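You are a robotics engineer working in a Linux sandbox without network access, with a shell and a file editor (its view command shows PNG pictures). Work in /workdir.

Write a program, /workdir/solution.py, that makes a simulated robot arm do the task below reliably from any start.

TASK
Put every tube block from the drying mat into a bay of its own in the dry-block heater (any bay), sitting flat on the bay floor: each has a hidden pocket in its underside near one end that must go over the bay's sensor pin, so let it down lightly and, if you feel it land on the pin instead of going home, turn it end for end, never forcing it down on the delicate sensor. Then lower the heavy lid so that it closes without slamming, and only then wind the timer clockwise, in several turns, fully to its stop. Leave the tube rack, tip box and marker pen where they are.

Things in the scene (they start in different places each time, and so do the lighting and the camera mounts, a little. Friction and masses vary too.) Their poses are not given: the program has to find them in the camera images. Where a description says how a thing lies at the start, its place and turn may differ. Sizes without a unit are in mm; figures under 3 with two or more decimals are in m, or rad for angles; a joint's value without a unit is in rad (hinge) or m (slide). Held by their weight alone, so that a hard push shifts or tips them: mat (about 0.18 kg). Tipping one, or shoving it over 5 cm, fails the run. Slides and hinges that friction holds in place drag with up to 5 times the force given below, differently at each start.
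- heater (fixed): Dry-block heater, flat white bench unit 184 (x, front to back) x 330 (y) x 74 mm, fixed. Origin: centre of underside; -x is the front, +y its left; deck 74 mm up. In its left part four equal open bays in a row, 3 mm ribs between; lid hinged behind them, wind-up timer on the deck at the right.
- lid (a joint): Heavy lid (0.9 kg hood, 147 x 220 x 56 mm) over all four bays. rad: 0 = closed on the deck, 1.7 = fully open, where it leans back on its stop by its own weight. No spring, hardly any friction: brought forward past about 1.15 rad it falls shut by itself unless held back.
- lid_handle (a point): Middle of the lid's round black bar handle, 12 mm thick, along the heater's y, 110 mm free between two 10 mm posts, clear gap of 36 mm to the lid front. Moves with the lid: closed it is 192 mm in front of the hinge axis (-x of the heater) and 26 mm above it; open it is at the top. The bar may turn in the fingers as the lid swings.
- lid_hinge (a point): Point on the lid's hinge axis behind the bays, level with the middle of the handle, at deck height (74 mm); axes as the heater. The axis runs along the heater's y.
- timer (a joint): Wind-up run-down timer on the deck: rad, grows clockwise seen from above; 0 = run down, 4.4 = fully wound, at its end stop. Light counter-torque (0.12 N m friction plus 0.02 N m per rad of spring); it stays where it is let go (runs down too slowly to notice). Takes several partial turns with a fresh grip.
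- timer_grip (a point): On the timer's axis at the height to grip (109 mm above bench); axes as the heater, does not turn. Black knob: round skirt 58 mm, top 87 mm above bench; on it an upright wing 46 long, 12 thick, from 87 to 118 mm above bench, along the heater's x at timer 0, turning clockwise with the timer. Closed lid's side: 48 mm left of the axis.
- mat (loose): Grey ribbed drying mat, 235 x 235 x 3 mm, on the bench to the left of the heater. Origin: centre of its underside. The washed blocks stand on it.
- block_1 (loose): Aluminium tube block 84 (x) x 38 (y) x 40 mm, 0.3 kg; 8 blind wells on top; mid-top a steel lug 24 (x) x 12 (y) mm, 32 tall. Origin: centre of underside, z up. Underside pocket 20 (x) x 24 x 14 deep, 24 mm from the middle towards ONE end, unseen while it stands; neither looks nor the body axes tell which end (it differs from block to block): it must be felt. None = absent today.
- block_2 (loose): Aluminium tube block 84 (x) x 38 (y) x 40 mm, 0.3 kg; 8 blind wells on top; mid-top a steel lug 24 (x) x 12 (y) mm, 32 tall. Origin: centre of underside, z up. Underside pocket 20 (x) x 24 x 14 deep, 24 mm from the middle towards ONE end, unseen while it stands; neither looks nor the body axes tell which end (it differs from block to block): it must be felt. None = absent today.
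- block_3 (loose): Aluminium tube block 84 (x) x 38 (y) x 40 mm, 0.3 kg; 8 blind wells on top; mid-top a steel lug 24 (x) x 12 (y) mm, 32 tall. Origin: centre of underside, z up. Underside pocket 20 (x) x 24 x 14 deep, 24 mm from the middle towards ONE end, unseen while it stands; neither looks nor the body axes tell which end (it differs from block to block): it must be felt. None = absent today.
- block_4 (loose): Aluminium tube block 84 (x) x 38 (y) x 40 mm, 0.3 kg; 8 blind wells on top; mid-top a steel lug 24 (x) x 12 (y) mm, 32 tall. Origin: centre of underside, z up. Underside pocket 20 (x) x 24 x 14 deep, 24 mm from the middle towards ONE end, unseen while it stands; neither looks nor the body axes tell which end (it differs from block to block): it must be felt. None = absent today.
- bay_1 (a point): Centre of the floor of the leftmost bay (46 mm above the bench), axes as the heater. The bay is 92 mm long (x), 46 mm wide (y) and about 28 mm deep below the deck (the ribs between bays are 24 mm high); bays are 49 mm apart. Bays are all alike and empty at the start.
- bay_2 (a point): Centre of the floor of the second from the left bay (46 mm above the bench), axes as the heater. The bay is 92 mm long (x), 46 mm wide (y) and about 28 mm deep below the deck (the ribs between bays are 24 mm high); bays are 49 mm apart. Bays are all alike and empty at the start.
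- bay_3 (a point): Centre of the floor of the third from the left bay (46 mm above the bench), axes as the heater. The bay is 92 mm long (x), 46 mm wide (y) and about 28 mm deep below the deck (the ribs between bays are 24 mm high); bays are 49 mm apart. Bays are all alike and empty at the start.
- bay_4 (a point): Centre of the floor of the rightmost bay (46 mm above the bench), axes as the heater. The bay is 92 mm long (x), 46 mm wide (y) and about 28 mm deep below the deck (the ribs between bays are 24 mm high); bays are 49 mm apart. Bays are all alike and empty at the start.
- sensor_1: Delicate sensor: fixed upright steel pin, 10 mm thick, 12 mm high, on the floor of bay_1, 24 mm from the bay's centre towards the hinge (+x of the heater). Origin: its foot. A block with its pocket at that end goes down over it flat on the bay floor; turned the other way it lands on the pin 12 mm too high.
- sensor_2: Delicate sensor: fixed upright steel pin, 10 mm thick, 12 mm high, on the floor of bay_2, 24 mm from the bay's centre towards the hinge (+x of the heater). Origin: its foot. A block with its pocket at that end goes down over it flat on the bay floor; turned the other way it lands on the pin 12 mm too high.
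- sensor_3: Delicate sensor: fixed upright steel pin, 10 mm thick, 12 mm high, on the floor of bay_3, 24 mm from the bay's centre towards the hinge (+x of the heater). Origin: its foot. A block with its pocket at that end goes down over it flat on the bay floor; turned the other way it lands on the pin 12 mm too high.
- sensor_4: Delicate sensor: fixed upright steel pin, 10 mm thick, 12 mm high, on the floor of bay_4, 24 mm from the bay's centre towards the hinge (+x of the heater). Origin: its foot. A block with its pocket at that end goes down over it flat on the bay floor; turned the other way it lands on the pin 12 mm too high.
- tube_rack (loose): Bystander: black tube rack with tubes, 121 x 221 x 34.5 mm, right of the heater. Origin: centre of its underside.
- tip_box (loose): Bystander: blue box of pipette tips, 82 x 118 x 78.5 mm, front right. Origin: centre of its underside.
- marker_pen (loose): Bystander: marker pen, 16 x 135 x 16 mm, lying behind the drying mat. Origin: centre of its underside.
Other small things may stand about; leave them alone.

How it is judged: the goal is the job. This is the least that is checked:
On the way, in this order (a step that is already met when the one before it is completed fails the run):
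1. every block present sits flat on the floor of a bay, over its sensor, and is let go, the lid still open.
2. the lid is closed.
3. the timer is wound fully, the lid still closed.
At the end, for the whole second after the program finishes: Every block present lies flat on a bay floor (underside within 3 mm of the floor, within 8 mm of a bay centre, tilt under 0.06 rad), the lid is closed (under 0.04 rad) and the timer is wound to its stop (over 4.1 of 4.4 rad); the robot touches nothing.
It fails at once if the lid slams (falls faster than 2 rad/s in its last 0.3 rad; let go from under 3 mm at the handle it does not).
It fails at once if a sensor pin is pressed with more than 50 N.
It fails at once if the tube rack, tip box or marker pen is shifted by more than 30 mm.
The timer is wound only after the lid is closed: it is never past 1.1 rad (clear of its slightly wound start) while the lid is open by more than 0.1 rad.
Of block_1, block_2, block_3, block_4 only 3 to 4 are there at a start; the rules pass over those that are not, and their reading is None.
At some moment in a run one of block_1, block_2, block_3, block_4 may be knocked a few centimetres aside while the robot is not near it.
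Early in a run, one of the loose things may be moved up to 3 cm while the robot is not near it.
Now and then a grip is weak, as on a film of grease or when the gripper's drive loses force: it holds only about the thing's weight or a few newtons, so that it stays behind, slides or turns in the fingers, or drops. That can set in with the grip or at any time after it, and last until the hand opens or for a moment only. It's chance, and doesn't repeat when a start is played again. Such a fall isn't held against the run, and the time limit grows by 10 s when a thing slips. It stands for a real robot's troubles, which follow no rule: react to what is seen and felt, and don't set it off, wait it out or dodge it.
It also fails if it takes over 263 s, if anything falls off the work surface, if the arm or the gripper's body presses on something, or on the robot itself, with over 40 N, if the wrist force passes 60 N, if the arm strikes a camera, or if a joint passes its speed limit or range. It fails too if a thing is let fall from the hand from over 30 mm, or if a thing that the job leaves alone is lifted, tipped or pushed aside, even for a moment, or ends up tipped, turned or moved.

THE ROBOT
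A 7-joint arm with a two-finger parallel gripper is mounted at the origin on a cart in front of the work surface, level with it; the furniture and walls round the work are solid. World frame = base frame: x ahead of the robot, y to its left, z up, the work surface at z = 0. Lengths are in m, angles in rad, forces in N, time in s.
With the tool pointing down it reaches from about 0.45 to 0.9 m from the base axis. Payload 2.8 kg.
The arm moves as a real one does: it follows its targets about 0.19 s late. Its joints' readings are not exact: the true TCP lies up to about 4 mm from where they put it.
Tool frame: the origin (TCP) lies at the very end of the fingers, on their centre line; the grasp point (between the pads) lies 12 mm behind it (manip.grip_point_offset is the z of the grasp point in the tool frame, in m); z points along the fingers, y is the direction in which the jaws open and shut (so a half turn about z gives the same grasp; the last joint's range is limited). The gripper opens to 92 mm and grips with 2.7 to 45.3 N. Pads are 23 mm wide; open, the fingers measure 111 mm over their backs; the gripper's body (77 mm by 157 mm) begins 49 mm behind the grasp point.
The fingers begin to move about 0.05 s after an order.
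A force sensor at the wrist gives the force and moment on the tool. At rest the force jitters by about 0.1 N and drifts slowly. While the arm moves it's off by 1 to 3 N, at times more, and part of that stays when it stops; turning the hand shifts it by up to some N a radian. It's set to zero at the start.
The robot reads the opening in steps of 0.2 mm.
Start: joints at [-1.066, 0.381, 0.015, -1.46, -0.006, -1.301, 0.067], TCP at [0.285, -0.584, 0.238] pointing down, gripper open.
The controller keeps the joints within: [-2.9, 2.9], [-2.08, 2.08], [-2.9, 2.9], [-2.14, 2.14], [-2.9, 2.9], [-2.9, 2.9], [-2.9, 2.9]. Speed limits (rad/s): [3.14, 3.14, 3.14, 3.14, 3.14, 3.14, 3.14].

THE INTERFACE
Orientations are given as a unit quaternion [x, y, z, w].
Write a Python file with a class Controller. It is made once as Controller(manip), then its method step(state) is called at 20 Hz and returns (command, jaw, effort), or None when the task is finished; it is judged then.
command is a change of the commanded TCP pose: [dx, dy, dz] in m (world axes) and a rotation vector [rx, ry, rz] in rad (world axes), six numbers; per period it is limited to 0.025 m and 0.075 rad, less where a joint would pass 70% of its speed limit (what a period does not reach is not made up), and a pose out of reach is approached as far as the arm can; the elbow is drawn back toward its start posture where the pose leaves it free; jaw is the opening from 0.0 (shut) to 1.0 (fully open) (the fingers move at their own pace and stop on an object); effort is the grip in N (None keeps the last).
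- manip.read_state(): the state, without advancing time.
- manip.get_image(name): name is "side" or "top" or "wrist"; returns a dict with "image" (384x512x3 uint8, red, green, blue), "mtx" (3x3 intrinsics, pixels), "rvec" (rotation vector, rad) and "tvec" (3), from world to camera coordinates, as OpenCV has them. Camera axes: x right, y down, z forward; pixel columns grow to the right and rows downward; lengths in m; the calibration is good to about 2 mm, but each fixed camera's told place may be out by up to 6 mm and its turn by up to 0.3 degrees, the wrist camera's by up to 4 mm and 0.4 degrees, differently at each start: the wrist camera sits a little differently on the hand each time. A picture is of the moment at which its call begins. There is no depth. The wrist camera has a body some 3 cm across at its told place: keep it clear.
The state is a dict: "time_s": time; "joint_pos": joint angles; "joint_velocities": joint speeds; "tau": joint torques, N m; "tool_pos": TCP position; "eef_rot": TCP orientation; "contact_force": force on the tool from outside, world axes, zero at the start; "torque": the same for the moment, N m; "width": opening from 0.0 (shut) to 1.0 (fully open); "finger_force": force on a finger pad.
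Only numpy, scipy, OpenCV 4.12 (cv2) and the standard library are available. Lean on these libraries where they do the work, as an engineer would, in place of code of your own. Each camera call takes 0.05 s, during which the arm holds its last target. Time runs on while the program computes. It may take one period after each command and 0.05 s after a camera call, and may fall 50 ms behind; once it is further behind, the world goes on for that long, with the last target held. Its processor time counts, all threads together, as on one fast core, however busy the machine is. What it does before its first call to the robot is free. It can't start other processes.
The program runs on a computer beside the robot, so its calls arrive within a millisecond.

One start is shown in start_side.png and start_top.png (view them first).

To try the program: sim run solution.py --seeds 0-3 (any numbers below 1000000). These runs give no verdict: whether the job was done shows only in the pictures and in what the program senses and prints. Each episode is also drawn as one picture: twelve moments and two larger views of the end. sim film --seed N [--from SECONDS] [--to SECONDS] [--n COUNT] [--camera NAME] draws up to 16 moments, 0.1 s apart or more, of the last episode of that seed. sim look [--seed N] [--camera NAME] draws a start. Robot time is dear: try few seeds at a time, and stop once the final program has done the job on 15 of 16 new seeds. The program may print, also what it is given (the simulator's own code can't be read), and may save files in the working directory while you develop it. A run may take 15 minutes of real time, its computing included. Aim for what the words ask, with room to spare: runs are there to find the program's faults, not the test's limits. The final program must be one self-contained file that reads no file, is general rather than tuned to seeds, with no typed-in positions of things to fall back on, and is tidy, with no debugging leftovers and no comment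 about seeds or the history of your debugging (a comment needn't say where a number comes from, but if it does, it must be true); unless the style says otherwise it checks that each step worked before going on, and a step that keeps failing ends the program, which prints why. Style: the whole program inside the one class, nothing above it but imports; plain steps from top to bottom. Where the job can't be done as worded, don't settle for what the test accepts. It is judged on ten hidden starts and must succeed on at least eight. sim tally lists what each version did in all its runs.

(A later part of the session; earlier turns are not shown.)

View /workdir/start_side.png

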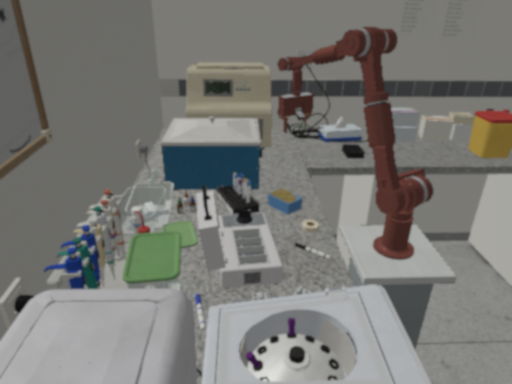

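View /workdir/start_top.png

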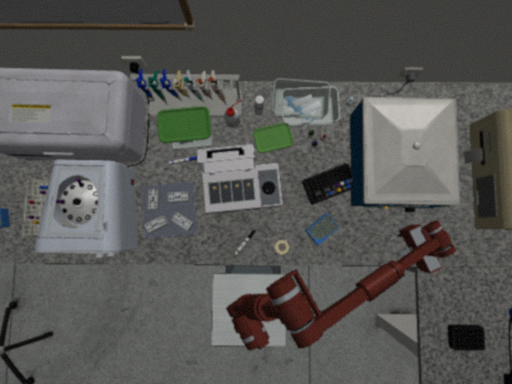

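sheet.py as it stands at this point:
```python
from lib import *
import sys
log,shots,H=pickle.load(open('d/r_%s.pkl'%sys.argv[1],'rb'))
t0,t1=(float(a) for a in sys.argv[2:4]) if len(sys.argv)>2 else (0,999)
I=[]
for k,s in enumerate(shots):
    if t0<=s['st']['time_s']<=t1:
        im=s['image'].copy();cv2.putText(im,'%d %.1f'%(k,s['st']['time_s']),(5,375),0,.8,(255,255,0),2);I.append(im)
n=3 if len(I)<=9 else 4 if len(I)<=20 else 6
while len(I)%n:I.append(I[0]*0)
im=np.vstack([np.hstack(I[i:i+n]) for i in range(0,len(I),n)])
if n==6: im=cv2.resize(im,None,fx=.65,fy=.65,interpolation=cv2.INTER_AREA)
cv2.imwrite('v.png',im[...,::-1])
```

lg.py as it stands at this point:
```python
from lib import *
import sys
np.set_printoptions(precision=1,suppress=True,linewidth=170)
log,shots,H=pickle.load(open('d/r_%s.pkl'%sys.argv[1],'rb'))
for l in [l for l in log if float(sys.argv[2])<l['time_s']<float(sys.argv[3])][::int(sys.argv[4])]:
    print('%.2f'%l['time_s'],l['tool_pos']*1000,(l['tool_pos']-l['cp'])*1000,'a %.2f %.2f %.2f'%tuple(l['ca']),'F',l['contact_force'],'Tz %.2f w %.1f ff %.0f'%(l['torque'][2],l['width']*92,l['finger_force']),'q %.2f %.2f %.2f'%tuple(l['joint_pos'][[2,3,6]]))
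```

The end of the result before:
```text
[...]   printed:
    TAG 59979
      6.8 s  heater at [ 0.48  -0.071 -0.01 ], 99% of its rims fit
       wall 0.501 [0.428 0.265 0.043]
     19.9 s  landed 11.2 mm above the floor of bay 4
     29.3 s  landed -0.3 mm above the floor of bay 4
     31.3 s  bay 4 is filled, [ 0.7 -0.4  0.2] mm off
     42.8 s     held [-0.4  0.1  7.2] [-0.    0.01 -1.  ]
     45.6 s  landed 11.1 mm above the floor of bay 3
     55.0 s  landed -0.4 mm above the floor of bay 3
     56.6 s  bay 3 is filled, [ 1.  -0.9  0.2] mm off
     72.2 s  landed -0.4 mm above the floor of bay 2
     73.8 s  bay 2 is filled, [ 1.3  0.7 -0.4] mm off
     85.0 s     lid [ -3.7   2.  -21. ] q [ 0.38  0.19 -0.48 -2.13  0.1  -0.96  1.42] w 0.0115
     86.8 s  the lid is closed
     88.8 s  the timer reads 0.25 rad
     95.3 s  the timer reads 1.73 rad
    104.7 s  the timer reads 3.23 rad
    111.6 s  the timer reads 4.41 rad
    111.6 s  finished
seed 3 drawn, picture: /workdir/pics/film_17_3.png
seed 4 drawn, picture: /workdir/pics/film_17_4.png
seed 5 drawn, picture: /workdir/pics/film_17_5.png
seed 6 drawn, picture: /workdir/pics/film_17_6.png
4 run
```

```bash
cd /workdir; python3 sheet.py 34934 80 114; cp v.png v1.png; python3 sheet.py 31971 66 98; python3 lg.py 34934 98.5 106 4; echo; python3 lg.py 31971 70.3 72 2; echo; python3 lg.py 31971 84 86 2; echo; python3 lg.py 29833 54 58 3
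```

View /workdir/v1.png

```text
98.54 [484.2  46.2 129.4] [0.6 1.1 0.5] a -1.46 0.10 -0.01 F [-0.5 -0.7  0.2] Tz -0.01 w 47.9 ff 0 q -0.24 -1.96 1.47
98.74 [484.2  46.3 128.9] [0.6 0.8 3.8] a -1.46 0.10 -0.01 F [-0.6 -0.6  0.1] Tz -0.00 w 47.9 ff 0 q -0.23 -1.96 1.47
98.94 [484.3  46.6 125.1] [0.5 0.2 9.4] a -1.46 0.10 -0.01 F [-0.8 -0.6  0.6] Tz 0.01 w 47.9 ff 0 q -0.23 -1.96 1.47
99.14 [484.3  47.4 116.8] [ 0.4  0.1 10.7] a -1.46 0.10 -0.01 F [-0.6 -0.3  0.5] Tz -0.02 w 47.9 ff 0 q -0.23 -1.97 1.47
99.34 [484.4  48.4 107.4] [ 0.4  0.1 10.9] a -1.46 0.10 -0.01 F [-0.6 -0.3  0.2] Tz -0.01 w 47.9 ff 0 q -0.22 -1.98 1.46
99.54 [484.6  49.3  97.9] [0.4 0.3 8.7] a -1.46 0.10 -0.01 F [-0.4 -0.5 -0.3] Tz -0.00 w 47.9 ff 0 q -0.22 -1.99 1.46
99.74 [484.6  50.   90.6] [0.4 0.9 2.5] a -1.46 0.10 -0.01 F [-0.7 -0.4  0.2] Tz -0.01 w 47.9 ff 0 q -0.22 -1.99 1.46
99.94 [484.7  50.2  88.5] [0.5 1.1 0.3] a -1.46 0.10 -0.01 F [-0.4 -0.4  0.2] Tz -0.00 w 47.9 ff 0 q -0.22 -1.99 1.45
100.14 [484.8  50.2  88.2] [0.6 1.2 0.1] a -1.46 0.10 -0.01 F [-0.4 -0.4  0.1] Tz -0.00 w 42.3 ff 0 q -0.22 -2.00 1.45
100.34 [484.8  50.2  88.3] [ 0.6  1.2 -0. ] a -1.46 0.10 -0.01 F [-0.6 -0.2  3.7] Tz -0.01 w 23.9 ff 42 q -0.22 -1.99 1.45
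100.54 [484.7  50.2  88.3] [ 0.5  1.2 -8.8] a -1.46 0.10 -0.01 F [-0.  -0.5  3. ] Tz -0.02 w 23.9 ff 42 q -0.22 -1.99 1.45
100.74 [481.2  49.6  93.2] [ -3.    0.5 -24.8] a -1.46 0.10 -0.01 F [-1.4 -0.6 -3.4] Tz -0.00 w 23.9 ff 42 q -0.22 -1.99 1.46
100.94 [483.6  49.9 113.7] [ -0.6   0.9 -20.9] a -1.46 0.10 -0.01 F [-0.1 -0.6 -2.6] Tz -0.00 w 23.9 ff 42 q -0.22 -1.97 1.47
101.14 [484.6  50.3 130.9] [ 0.4  1.2 -6. ] a -1.46 0.10 -0.01 F [-1.  -0.4 -1.5] Tz -0.01 w 23.9 ff 42 q -0.22 -1.96 1.48
101.34 [484.4  50.3 135.9] [ 0.3  1.2 -1. ] a -1.46 0.10 -0.01 F [-0.5 -1.  -2.3] Tz -0.01 w 23.9 ff 42 q -0.22 -1.95 1.49
101.71 [484.6  50.5 136.8] [ 0.8 -2.7  0.1] a -1.46 0.10 -0.01 F [-0.1 -0.7 -2.8] Tz 0.00 w 23.9 ff 42 q -0.22 -1.95 1.49
101.91 [484.8  54.2 137.1] [  4.4 -28.6   2.3] a -1.46 0.10 -0.01 F [-0.7 -1.4 -2.2] Tz -0.00 w 23.9 ff 42 q -0.22 -1.95 1.50
102.11 [483.3  78.3 136.2] [  7.4 -42.9   3.8] a -1.46 0.11 -0.01 F [-0.9 -0.5 -0.5] Tz 0.05 w 23.9 ff 42 q -0.20 -1.96 1.55
102.31 [481.9 105.  136.8] [0. 0. 0.] a -1.46 0.11 -0.01 F [ 0.2 -9.6 13. ] Tz -0.03 w 23.9 ff 42 q -0.18 -1.96 1.62
102.51 [480.7 117.3 136.9] [-1.2 12.3  0.1] a -1.46 0.11 -0.01 F [ 0.2 -5.   3.4] Tz -0.07 w 23.9 ff 42 q -0.17 -1.96 1.64
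102.89 [480.9 116.7 136.8] [-1.  11.7 -0. ] a -1.46 0.11 -0.01 F [-0.2 -4.8  6.5] Tz -0.12 w 23.9 ff 42 q -0.16 -1.95 1.62
103.09 [481.  116.7 136.7] [-0.9 11.7  3.1] a -1.46 0.11 -0.01 F [-0.6 -4.5  8.6] Tz -0.14 w 23.9 ff 42 q -0.16 -1.95 1.62
103.29 [481.3 116.7 136.5] [-0.6 11.8 -0.1] a -1.46 0.11 -0.01 F [-2.8 -5.1 15. ] Tz -0.15 w 23.9 ff 42 q -0.16 -1.95 1.62
103.49 [481.3 116.7 136.5] [-0.6 11.8 -0. ] a -1.46 0.11 -0.01 F [-1.4 -5.  11.9] Tz -0.17 w 23.9 ff 42 q -0.16 -1.95 1.62
103.69 [479.3 125.1 135.4] [-2.6 20.2 -1.2] a -1.46 0.11 -0.01 F [-1.3  0.4  1.1] Tz 0.00 w 46.6 ff 0 q -0.15 -1.95 1.62
103.89 [479.5 121.2 134.9] [-2.4 16.2 -1.9] a -1.46 0.11 -0.01 F [-0.5 -0.2 -0.1] Tz -0.01 w 50.0 ff 0 q -0.15 -1.95 1.62
104.09 [479.6 119.5 134.7] [ -2.3  14.5 -11.8] a -1.46 0.11 -0.01 F [ 0.  -0.1  0. ] Tz -0.00 w 50.0 ff 0 q -0.15 -1.96 1.62
104.29 [477.7 118.2 141.5] [ -4.2  13.2 -22.5] a -1.46 0.11 -0.01 F [-0.5 -0.5 -0.2] Tz -0.00 w 50.0 ff 0 q -0.15 -1.95 1.63
104.49 [479.4 118.  158.1] [-2.5 13.  -8.5] a -1.46 0.11 -0.01 F [-0.5 -0.2  0.3] Tz -0.01 w 50.0 ff 0 q -0.15 -1.93 1.64
104.69 [479.5 117.7 163.6] [-2.4 12.7 -3. ] a -1.46 0.11 -0.01 F [-0.5 -0.5  0. ] Tz -0.01 w 50.0 ff 0 q -0.15 -1.93 1.64
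104.89 [479.3 118.2 164.5] [-2.6 13.2 -2.1] a -1.46 0.11 -0.01 F [-0.8 -0.7 -0.6] Tz 0.01 w 50.0 ff 0 q -0.15 -1.93 1.64
105.09 [481.1 110.7 165.9] [-0.8  5.7 -0.7] a -1.46 0.11 -0.01 F [-0.6 -1.2  0.2] Tz -0.01 w 50.0 ff 0 q -0.15 -1.92 1.62
105.29 [481.3 109.1 166.4] [-0.6  4.1 -0.2] a -1.46 0.11 -0.01 F [ 0.  -0.3 -0.2] Tz -0.00 w 50.0 ff 0 q -0.15 -1.92 1.62
105.49 [481.6 106.6 166.7] [-0.2  1.5  0. ] a -1.46 0.11 -0.01 F [-0.3 -0.3 -0.1] Tz -0.01 w 50.0 ff 0 q -0.15 -1.92 1.61
105.69 [481.9 105.  167.1] [ 3.5 -0.7 -1.8] a -1.35 0.10 -0.01 F [-0.6 -0.2  0.4] Tz -0.00 w 78.1 ff 0 q -0.15 -1.92 1.61
105.89 [480.6 105.3 170.6] [10.4 -2.  -3.6] a -1.10 0.09 -0.01 F [ 0.1 -0.2  0.3] Tz -0.01 w 91.8 ff 0 q -0.14 -1.92 1.52

70.33 [359.5 360.5  48. ] [-0.1 -0.3 -0.1] a -1.20 0.00 0.00 F [-0.1  0.4  0.5] Tz 0.01 w 23.9 ff 42 q -0.07 -1.99 2.04
70.42 [359.5 360.5  48. ] [-0.1 -0.3 -0.3] a -1.20 0.00 0.00 F [0.1 0.4 0.2] Tz -0.01 w 23.9 ff 42 q -0.07 -1.99 2.04
70.53 [359.6 360.5  48. ] [-0.  -0.3 -2.6] a -1.20 0.00 0.00 F [-0.   0.2  0.7] Tz 0.01 w 23.9 ff 24 q -0.07 -1.99 2.04
70.62 [359.6 360.5  48. ] [-0.  -0.3 -9.4] a -1.20 0.00 0.00 F [-0.   0.1 -0.1] Tz -0.00 w 24.1 ff 13 q -0.07 -1.99 2.04
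70.72 [358.9 359.6  48.6] [ -0.7  -1.2 -19.3] a -1.20 0.00 0.00 F [ 0.2  0.2 -1.4] Tz 0.01 w 24.1 ff 13 q -0.07 -1.99 2.04
70.83 [358.3 358.2  54. ] [ -1.3  -2.6 -25.3] a -1.20 0.00 0.00 F [-0.7  0.2 -1.8] Tz 0.00 w 24.1 ff 13 q -0.07 -1.99 2.03
70.92 [358.4 357.8  63.8] [ -1.2  -3.  -26.8] a -1.20 0.00 0.00 F [ 0.4 -0.4 -1.3] Tz -0.01 w 23.9 ff 13 q -0.07 -1.98 2.04
71.03 [359.  358.4  75.4] [ -0.7  -2.4 -26.5] a -1.20 0.00 0.00 F [ 0.2 -0.3 -0.3] Tz -0.01 w 13.3 ff 0 q -0.07 -1.97 2.04
71.12 [360.2 360.5  87.2] [  0.6  -0.3 -26. ] a -1.20 0.00 0.00 F [ 0.2  0.5 -0.2] Tz 0.01 w 1.6 ff 0 q -0.08 -1.96 2.04
71.22 [359.6 360.4  98.6] [ -0.   -0.5 -25.2] a -1.20 0.00 0.00 F [-0.5  0.2 -0.4] Tz -0.01 w 0.5 ff 0 q -0.08 -1.95 2.04
71.33 [359.1 360.1 109.7] [ -0.5  -0.7 -20.9] a -1.20 0.00 0.00 F [-0.   0.4  0. ] Tz 0.00 w 0.5 ff 0 q -0.08 -1.94 2.04
71.42 [359.  360.1 119.8] [ -0.7  -0.7 -13.1] a -1.20 0.00 0.00 F [ 0.  -0.2  0.2] Tz -0.01 w 0.5 ff 0 q -0.08 -1.93 2.04
71.53 [359.  360.2 126.9] [-0.6 -0.6 -6.1] a -1.20 0.00 0.00 F [ 0.2 -0.9 -0.2] Tz 0.00 w 0.5 ff 0 q -0.08 -1.93 2.04
71.62 [359.  360.2 130.5] [-0.6 -0.6 -2.5] a -1.20 0.00 0.00 F [-0.1 -0.3 -0.6] Tz -0.01 w 0.5 ff 0 q -0.08 -1.92 2.05
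71.72 [359.  360.1 131.9] [-0.6 -0.7 -1.1] a -1.20 0.00 0.00 F [ 0.3  0.1 -0. ] Tz -0.00 w 0.5 ff 0 q -0.08 -1.92 2.05
71.83 [359.  360.1 132.4] [-0.6 -0.7 -0.7] a -1.20 0.00 0.00 F [-0.1 -0.2  0.1] Tz -0.00 w 0.5 ff 0 q -0.08 -1.92 2.05
71.92 [359.1 360.1 132.6] [-0.6 -0.7 -0.4] a -1.20 0.00 0.00 F [ 0.1 -0.3  0. ] Tz -0.01 w 6.1 ff 0 q -0.08 -1.92 2.05

84.03 [357.6 359.1  47.4] [-0.1 -0.1 -0.8] a -1.20 0.00 0.00 F [ 0. -0.  0.] Tz 0.00 w 47.9 ff 0 q -0.08 -1.99 2.04
84.12 [357.6 359.1  47.3] [-0.1 -0.1 -0.8] a -1.20 0.00 0.00 F [ 0.1 -0.1 -0.1] Tz -0.00 w 32.0 ff 0 q -0.08 -1.99 2.04
84.22 [357.6 359.2  47.3] [-0.  -0.  -0.8] a -1.20 0.00 0.00 F [0.2 0.2 0.2] Tz -0.01 w 23.9 ff 42 q -0.08 -1.99 2.04
84.33 [357.6 359.2  47.3] [-0.  -0.1 -1.6] a -1.20 0.00 0.00 F [0.2 0.4 0. ] Tz -0.01 w 23.9 ff 42 q -0.08 -1.99 2.04
84.42 [357.7 359.2  47.3] [ 0.  -0.1 -6.1] a -1.20 0.00 0.00 F [-0.1  0.1 -0.2] Tz 0.01 w 24.1 ff 10 q -0.08 -1.99 2.04
84.53 [357.7 359.2  47.3] [  0.   -0.1 -15.1] a -1.20 0.00 0.00 F [ 0.4  0.2 -0.7] Tz 0.00 w 24.1 ff 9 q -0.08 -1.99 2.04
84.62 [356.8 357.8  50. ] [ -0.9  -1.5 -23.6] a -1.20 0.00 0.00 F [-0.5 -0.3 -1.4] Tz 0.01 w 24.1 ff 9 q -0.08 -1.99 2.04
84.72 [356.6 357.6  57.8] [ -1.   -1.6 -27.1] a -1.20 0.00 0.00 F [-0.5 -0.1 -0.9] Tz 0.01 w 24.1 ff 9 q -0.08 -1.99 2.04
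84.83 [356.5 358.   68.6] [ -1.1  -1.3 -27.6] a -1.20 0.00 0.00 F [ 0.1 -0.4 -1.1] Tz -0.00 w 23.9 ff 9 q -0.08 -1.98 2.04
84.92 [356.9 358.3  80.6] [ -0.7  -0.9 -27. ] a -1.20 0.00 0.00 F [-0.4 -1.   0.7] Tz 0.00 w 5.4 ff 0 q -0.08 -1.97 2.04
85.03 [357.3 358.9  92. ] [ -0.4  -0.4 -26.7] a -1.20 0.00 0.00 F [-0.1  0.2 -0.1] Tz -0.02 w 0.7 ff 0 q -0.08 -1.96 2.04
85.12 [357.3 359.  103.4] [ -0.4  -0.2 -24.4] a -1.20 0.00 0.00 F [-0.2 -0.1 -0.2] Tz -0.01 w 0.5 ff 0 q -0.08 -1.95 2.05
85.22 [357.3 359.1 114.2] [ -0.3  -0.2 -18. ] a -1.20 0.00 0.00 F [ 0.4  0.  -0.7] Tz -0.01 w 0.5 ff 0 q -0.08 -1.94 2.05
85.33 [357.5 359.3 123.1] [-0.2  0.  -9.9] a -1.20 0.00 0.00 F [ 0.3 -0.5  0.1] Tz 0.00 w 0.5 ff 0 q -0.08 -1.93 2.05
85.42 [357.5 359.3 128.4] [-0.2  0.  -4.6] a -1.20 0.00 0.00 F [ 0.3 -0.3  0.3] Tz -0.01 w 0.5 ff 0 q -0.08 -1.93 2.05
85.53 [357.4 359.2 130.6] [-0.3 -0.1 -2.4] a -1.20 0.00 0.00 F [ 0.1 -0.1 -0.3] Tz -0.00 w 0.5 ff 0 q -0.08 -1.93 2.05
85.62 [357.3 359.1 131.4] [-0.3 -0.2 -1.6] a -1.20 0.00 0.00 F [0. 0. 0.] Tz 0.00 w 0.5 ff 0 q -0.08 -1.93 2.05
85.72 [357.4 359.  131.7] [-0.3 -0.2 -1.3] a -1.20 0.00 0.00 F [ 0.1 -0.2 -0.3] Tz -0.00 w 0.5 ff 0 q -0.08 -1.93 2.05
85.83 [357.4 359.1 131.9] [-0.3 -0.2 -1.1] a -1.20 0.00 0.00 F [-0.1 -0.1 -0.3] Tz -0.00 w 16.4 ff 0 q -0.08 -1.93 2.05
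85.92 [357.4 359.1 132. ] [-0.2 -0.2 -1. ] a -1.20 0.00 0.00 F [-0.1 -0.  -0.1] Tz 0.00 w 40.7 ff 0 q -0.08 -1.93 2.05

54.02 [385.1 356.6  47.8] [-0.9 -0.8 -1.2] a 0.66 0.00 0.00 F [ 2.5 -0.3  0.3] Tz 0.02 w 23.9 ff 42 q 0.03 -1.97 0.18
54.17 [385.1 356.7  47.9] [-0.9 -0.8 -9.6] a 0.66 0.00 0.00 F [ 2.5 -0.1 -3.2] Tz 0.03 w 23.9 ff 42 q 0.02 -1.97 0.18
54.33 [384.6 356.2  51.2] [ -1.4  -1.3 -22.5] a 0.66 0.00 0.00 F [ 2.8 -0.6 -4.3] Tz 0.04 w 23.9 ff 42 q 0.02 -1.96 0.18
54.48 [385.7 356.7  64.6] [ -0.3  -0.7 -26.1] a 0.66 0.00 0.00 F [ 2.9  0.  -3.4] Tz 0.03 w 23.9 ff 42 q 0.01 -1.95 0.17
54.62 [386.2 357.2  81.6] [  0.2  -0.3 -26. ] a 0.66 0.00 0.00 F [ 2.4 -0.2 -3.5] Tz 0.03 w 23.9 ff 42 q 0.01 -1.94 0.17
54.77 [386.1 357.5  98.8] [  0.1   0.  -24.9] a 0.66 0.00 0.00 F [ 2.1  0.1 -3.4] Tz 0.03 w 23.9 ff 42 q 0.00 -1.92 0.17
54.92 [386.  357.6 115.3] [  0.    0.2 -16.9] a 0.66 0.00 0.00 F [ 2.1 -0.4 -2.5] Tz 0.04 w 23.9 ff 42 q 0.00 -1.91 0.17
55.08 [386.1 357.8 127.3] [ 0.1  0.3 -5.7] a 0.66 0.00 0.00 F [ 3.2 -0.1 -3. ] Tz 0.04 w 23.9 ff 42 q -0.00 -1.90 0.17
55.23 [385.8 357.6 131.7] [-0.2  0.1 -1.3] a 0.66 0.00 0.00 F [ 2.8 -0.2 -3.4] Tz 0.03 w 23.9 ff 42 q -0.01 -1.89 0.17
55.38 [385.7 357.4 132.7] [-0.4  0.2 -0.4] a 0.66 0.00 0.00 F [ 2.7 -0.  -3.3] Tz 0.03 w 23.9 ff 42 q -0.01 -1.89 0.17
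55.58 [385.9 357.3 133.1] [-3.8  8.4  0.1] a 0.68 0.00 0.00 F [ 2.4  0.1 -3.5] Tz 0.02 w 23.9 ff 42 q -0.01 -1.89 0.16
55.73 [387.3 355.6 134.3] [-12.6  30.2   1.3] a 0.74 0.00 0.00 F [ 2.3  0.9 -2.4] Tz 0.03 w 23.9 ff 29 q -0.02 -1.89 0.14
55.88 [395.  339.6 134.8] [-16.8  41.7   1.9] a 0.80 0.00 0.00 F [ 2.   0.7 -3.4] Tz 0.03 w 23.9 ff 42 q -0.03 -1.90 0.07
56.02 [406.2 315.  134.8] [-17.5  44.6   2.1] a 0.87 0.00 0.00 F [ 2.4  0.1 -3.4] Tz 0.03 w 23.9 ff 42 q -0.04 -1.91 -0.04
56.17 [418.2 288.  134.8] [-17.4  45.1   2.1] a 0.94 0.00 0.00 F [ 3.2  0.5 -3.3] Tz 0.03 w 23.9 ff 42 q -0.06 -1.93 -0.17
56.33 [430.3 260.6 134.8] [-17.2  45.2   2.1] a 1.01 0.00 0.00 F [ 2.6  0.5 -4.2] Tz 0.03 w 23.9 ff 42 q -0.07 -1.94 -0.29
56.48 [442.3 233.1 134.7] [-17.1  45.1   2.2] a 1.08 0.00 0.00 F [ 2.9 -0.  -4. ] Tz 0.04 w 23.9 ff 42 q -0.09 -1.94 -0.43
56.62 [454.3 205.6 134.8] [-17.   45.1   2.3] a 1.15 0.00 0.00 F [ 3.1 -0.4 -3.4] Tz 0.04 w 23.9 ff 42 q -0.10 -1.94 -0.56
56.77 [465.1 177.4 134.8] [-18.1  44.5   2.4] a 1.22 0.00 0.00 F [ 3.2  0.7 -3.4] Tz 0.03 w 23.9 ff 42 q -0.11 -1.94 -0.69
56.92 [475.  149.2 134.4] [-20.1  43.7   2. ] a 1.28 0.00 0.00 F [ 2.6  0.5 -3.9] Tz 0.04 w 23.9 ff 42 q -0.12 -1.94 -0.82
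57.08 [487.2 122.  134.4] [-19.7  44.    2.2] a 1.35 0.00 0.00 F [ 2.4  0.4 -3.8] Tz 0.04 w 23.9 ff 42 q -0.13 -1.93 -0.95
57.23 [499.2  94.7 134.3] [-19.7  44.2   2.2] a 1.42 0.00 0.00 F [ 2.5  0.5 -2.4] Tz 0.04 w 23.9 ff 42 q -0.14 -1.91 -1.08
57.38 [511.1  67.4 134.3] [-18.   40.4   2.2] a 1.48 0.00 0.00 F [ 2.7  0.7 -4.1] Tz 0.03 w 23.9 ff 42 q -0.15 -1.89 -1.21
57.52 [522.6  40.7 134.2] [-10.1  22.    2.1] a 1.50 0.00 0.00 F [ 3.4  1.  -3.3] Tz 0.04 w 23.9 ff 42 q -0.15 -1.87 -1.33
57.67 [529.9  23.8 134.2] [-2.8  5.3  2.1] a 1.50 0.00 0.00 F [ 3.   0.7 -3.5] Tz 0.04 w 23.9 ff 42 q -0.15 -1.86 -1.40
57.83 [531.9  18.8 133.6] [-0.9  0.3  1.5] a 1.50 0.00 0.00 F [ 3.4  0.9 -3.6] Tz 0.04 w 23.9 ff 42 q -0.14 -1.86 -1.42
```

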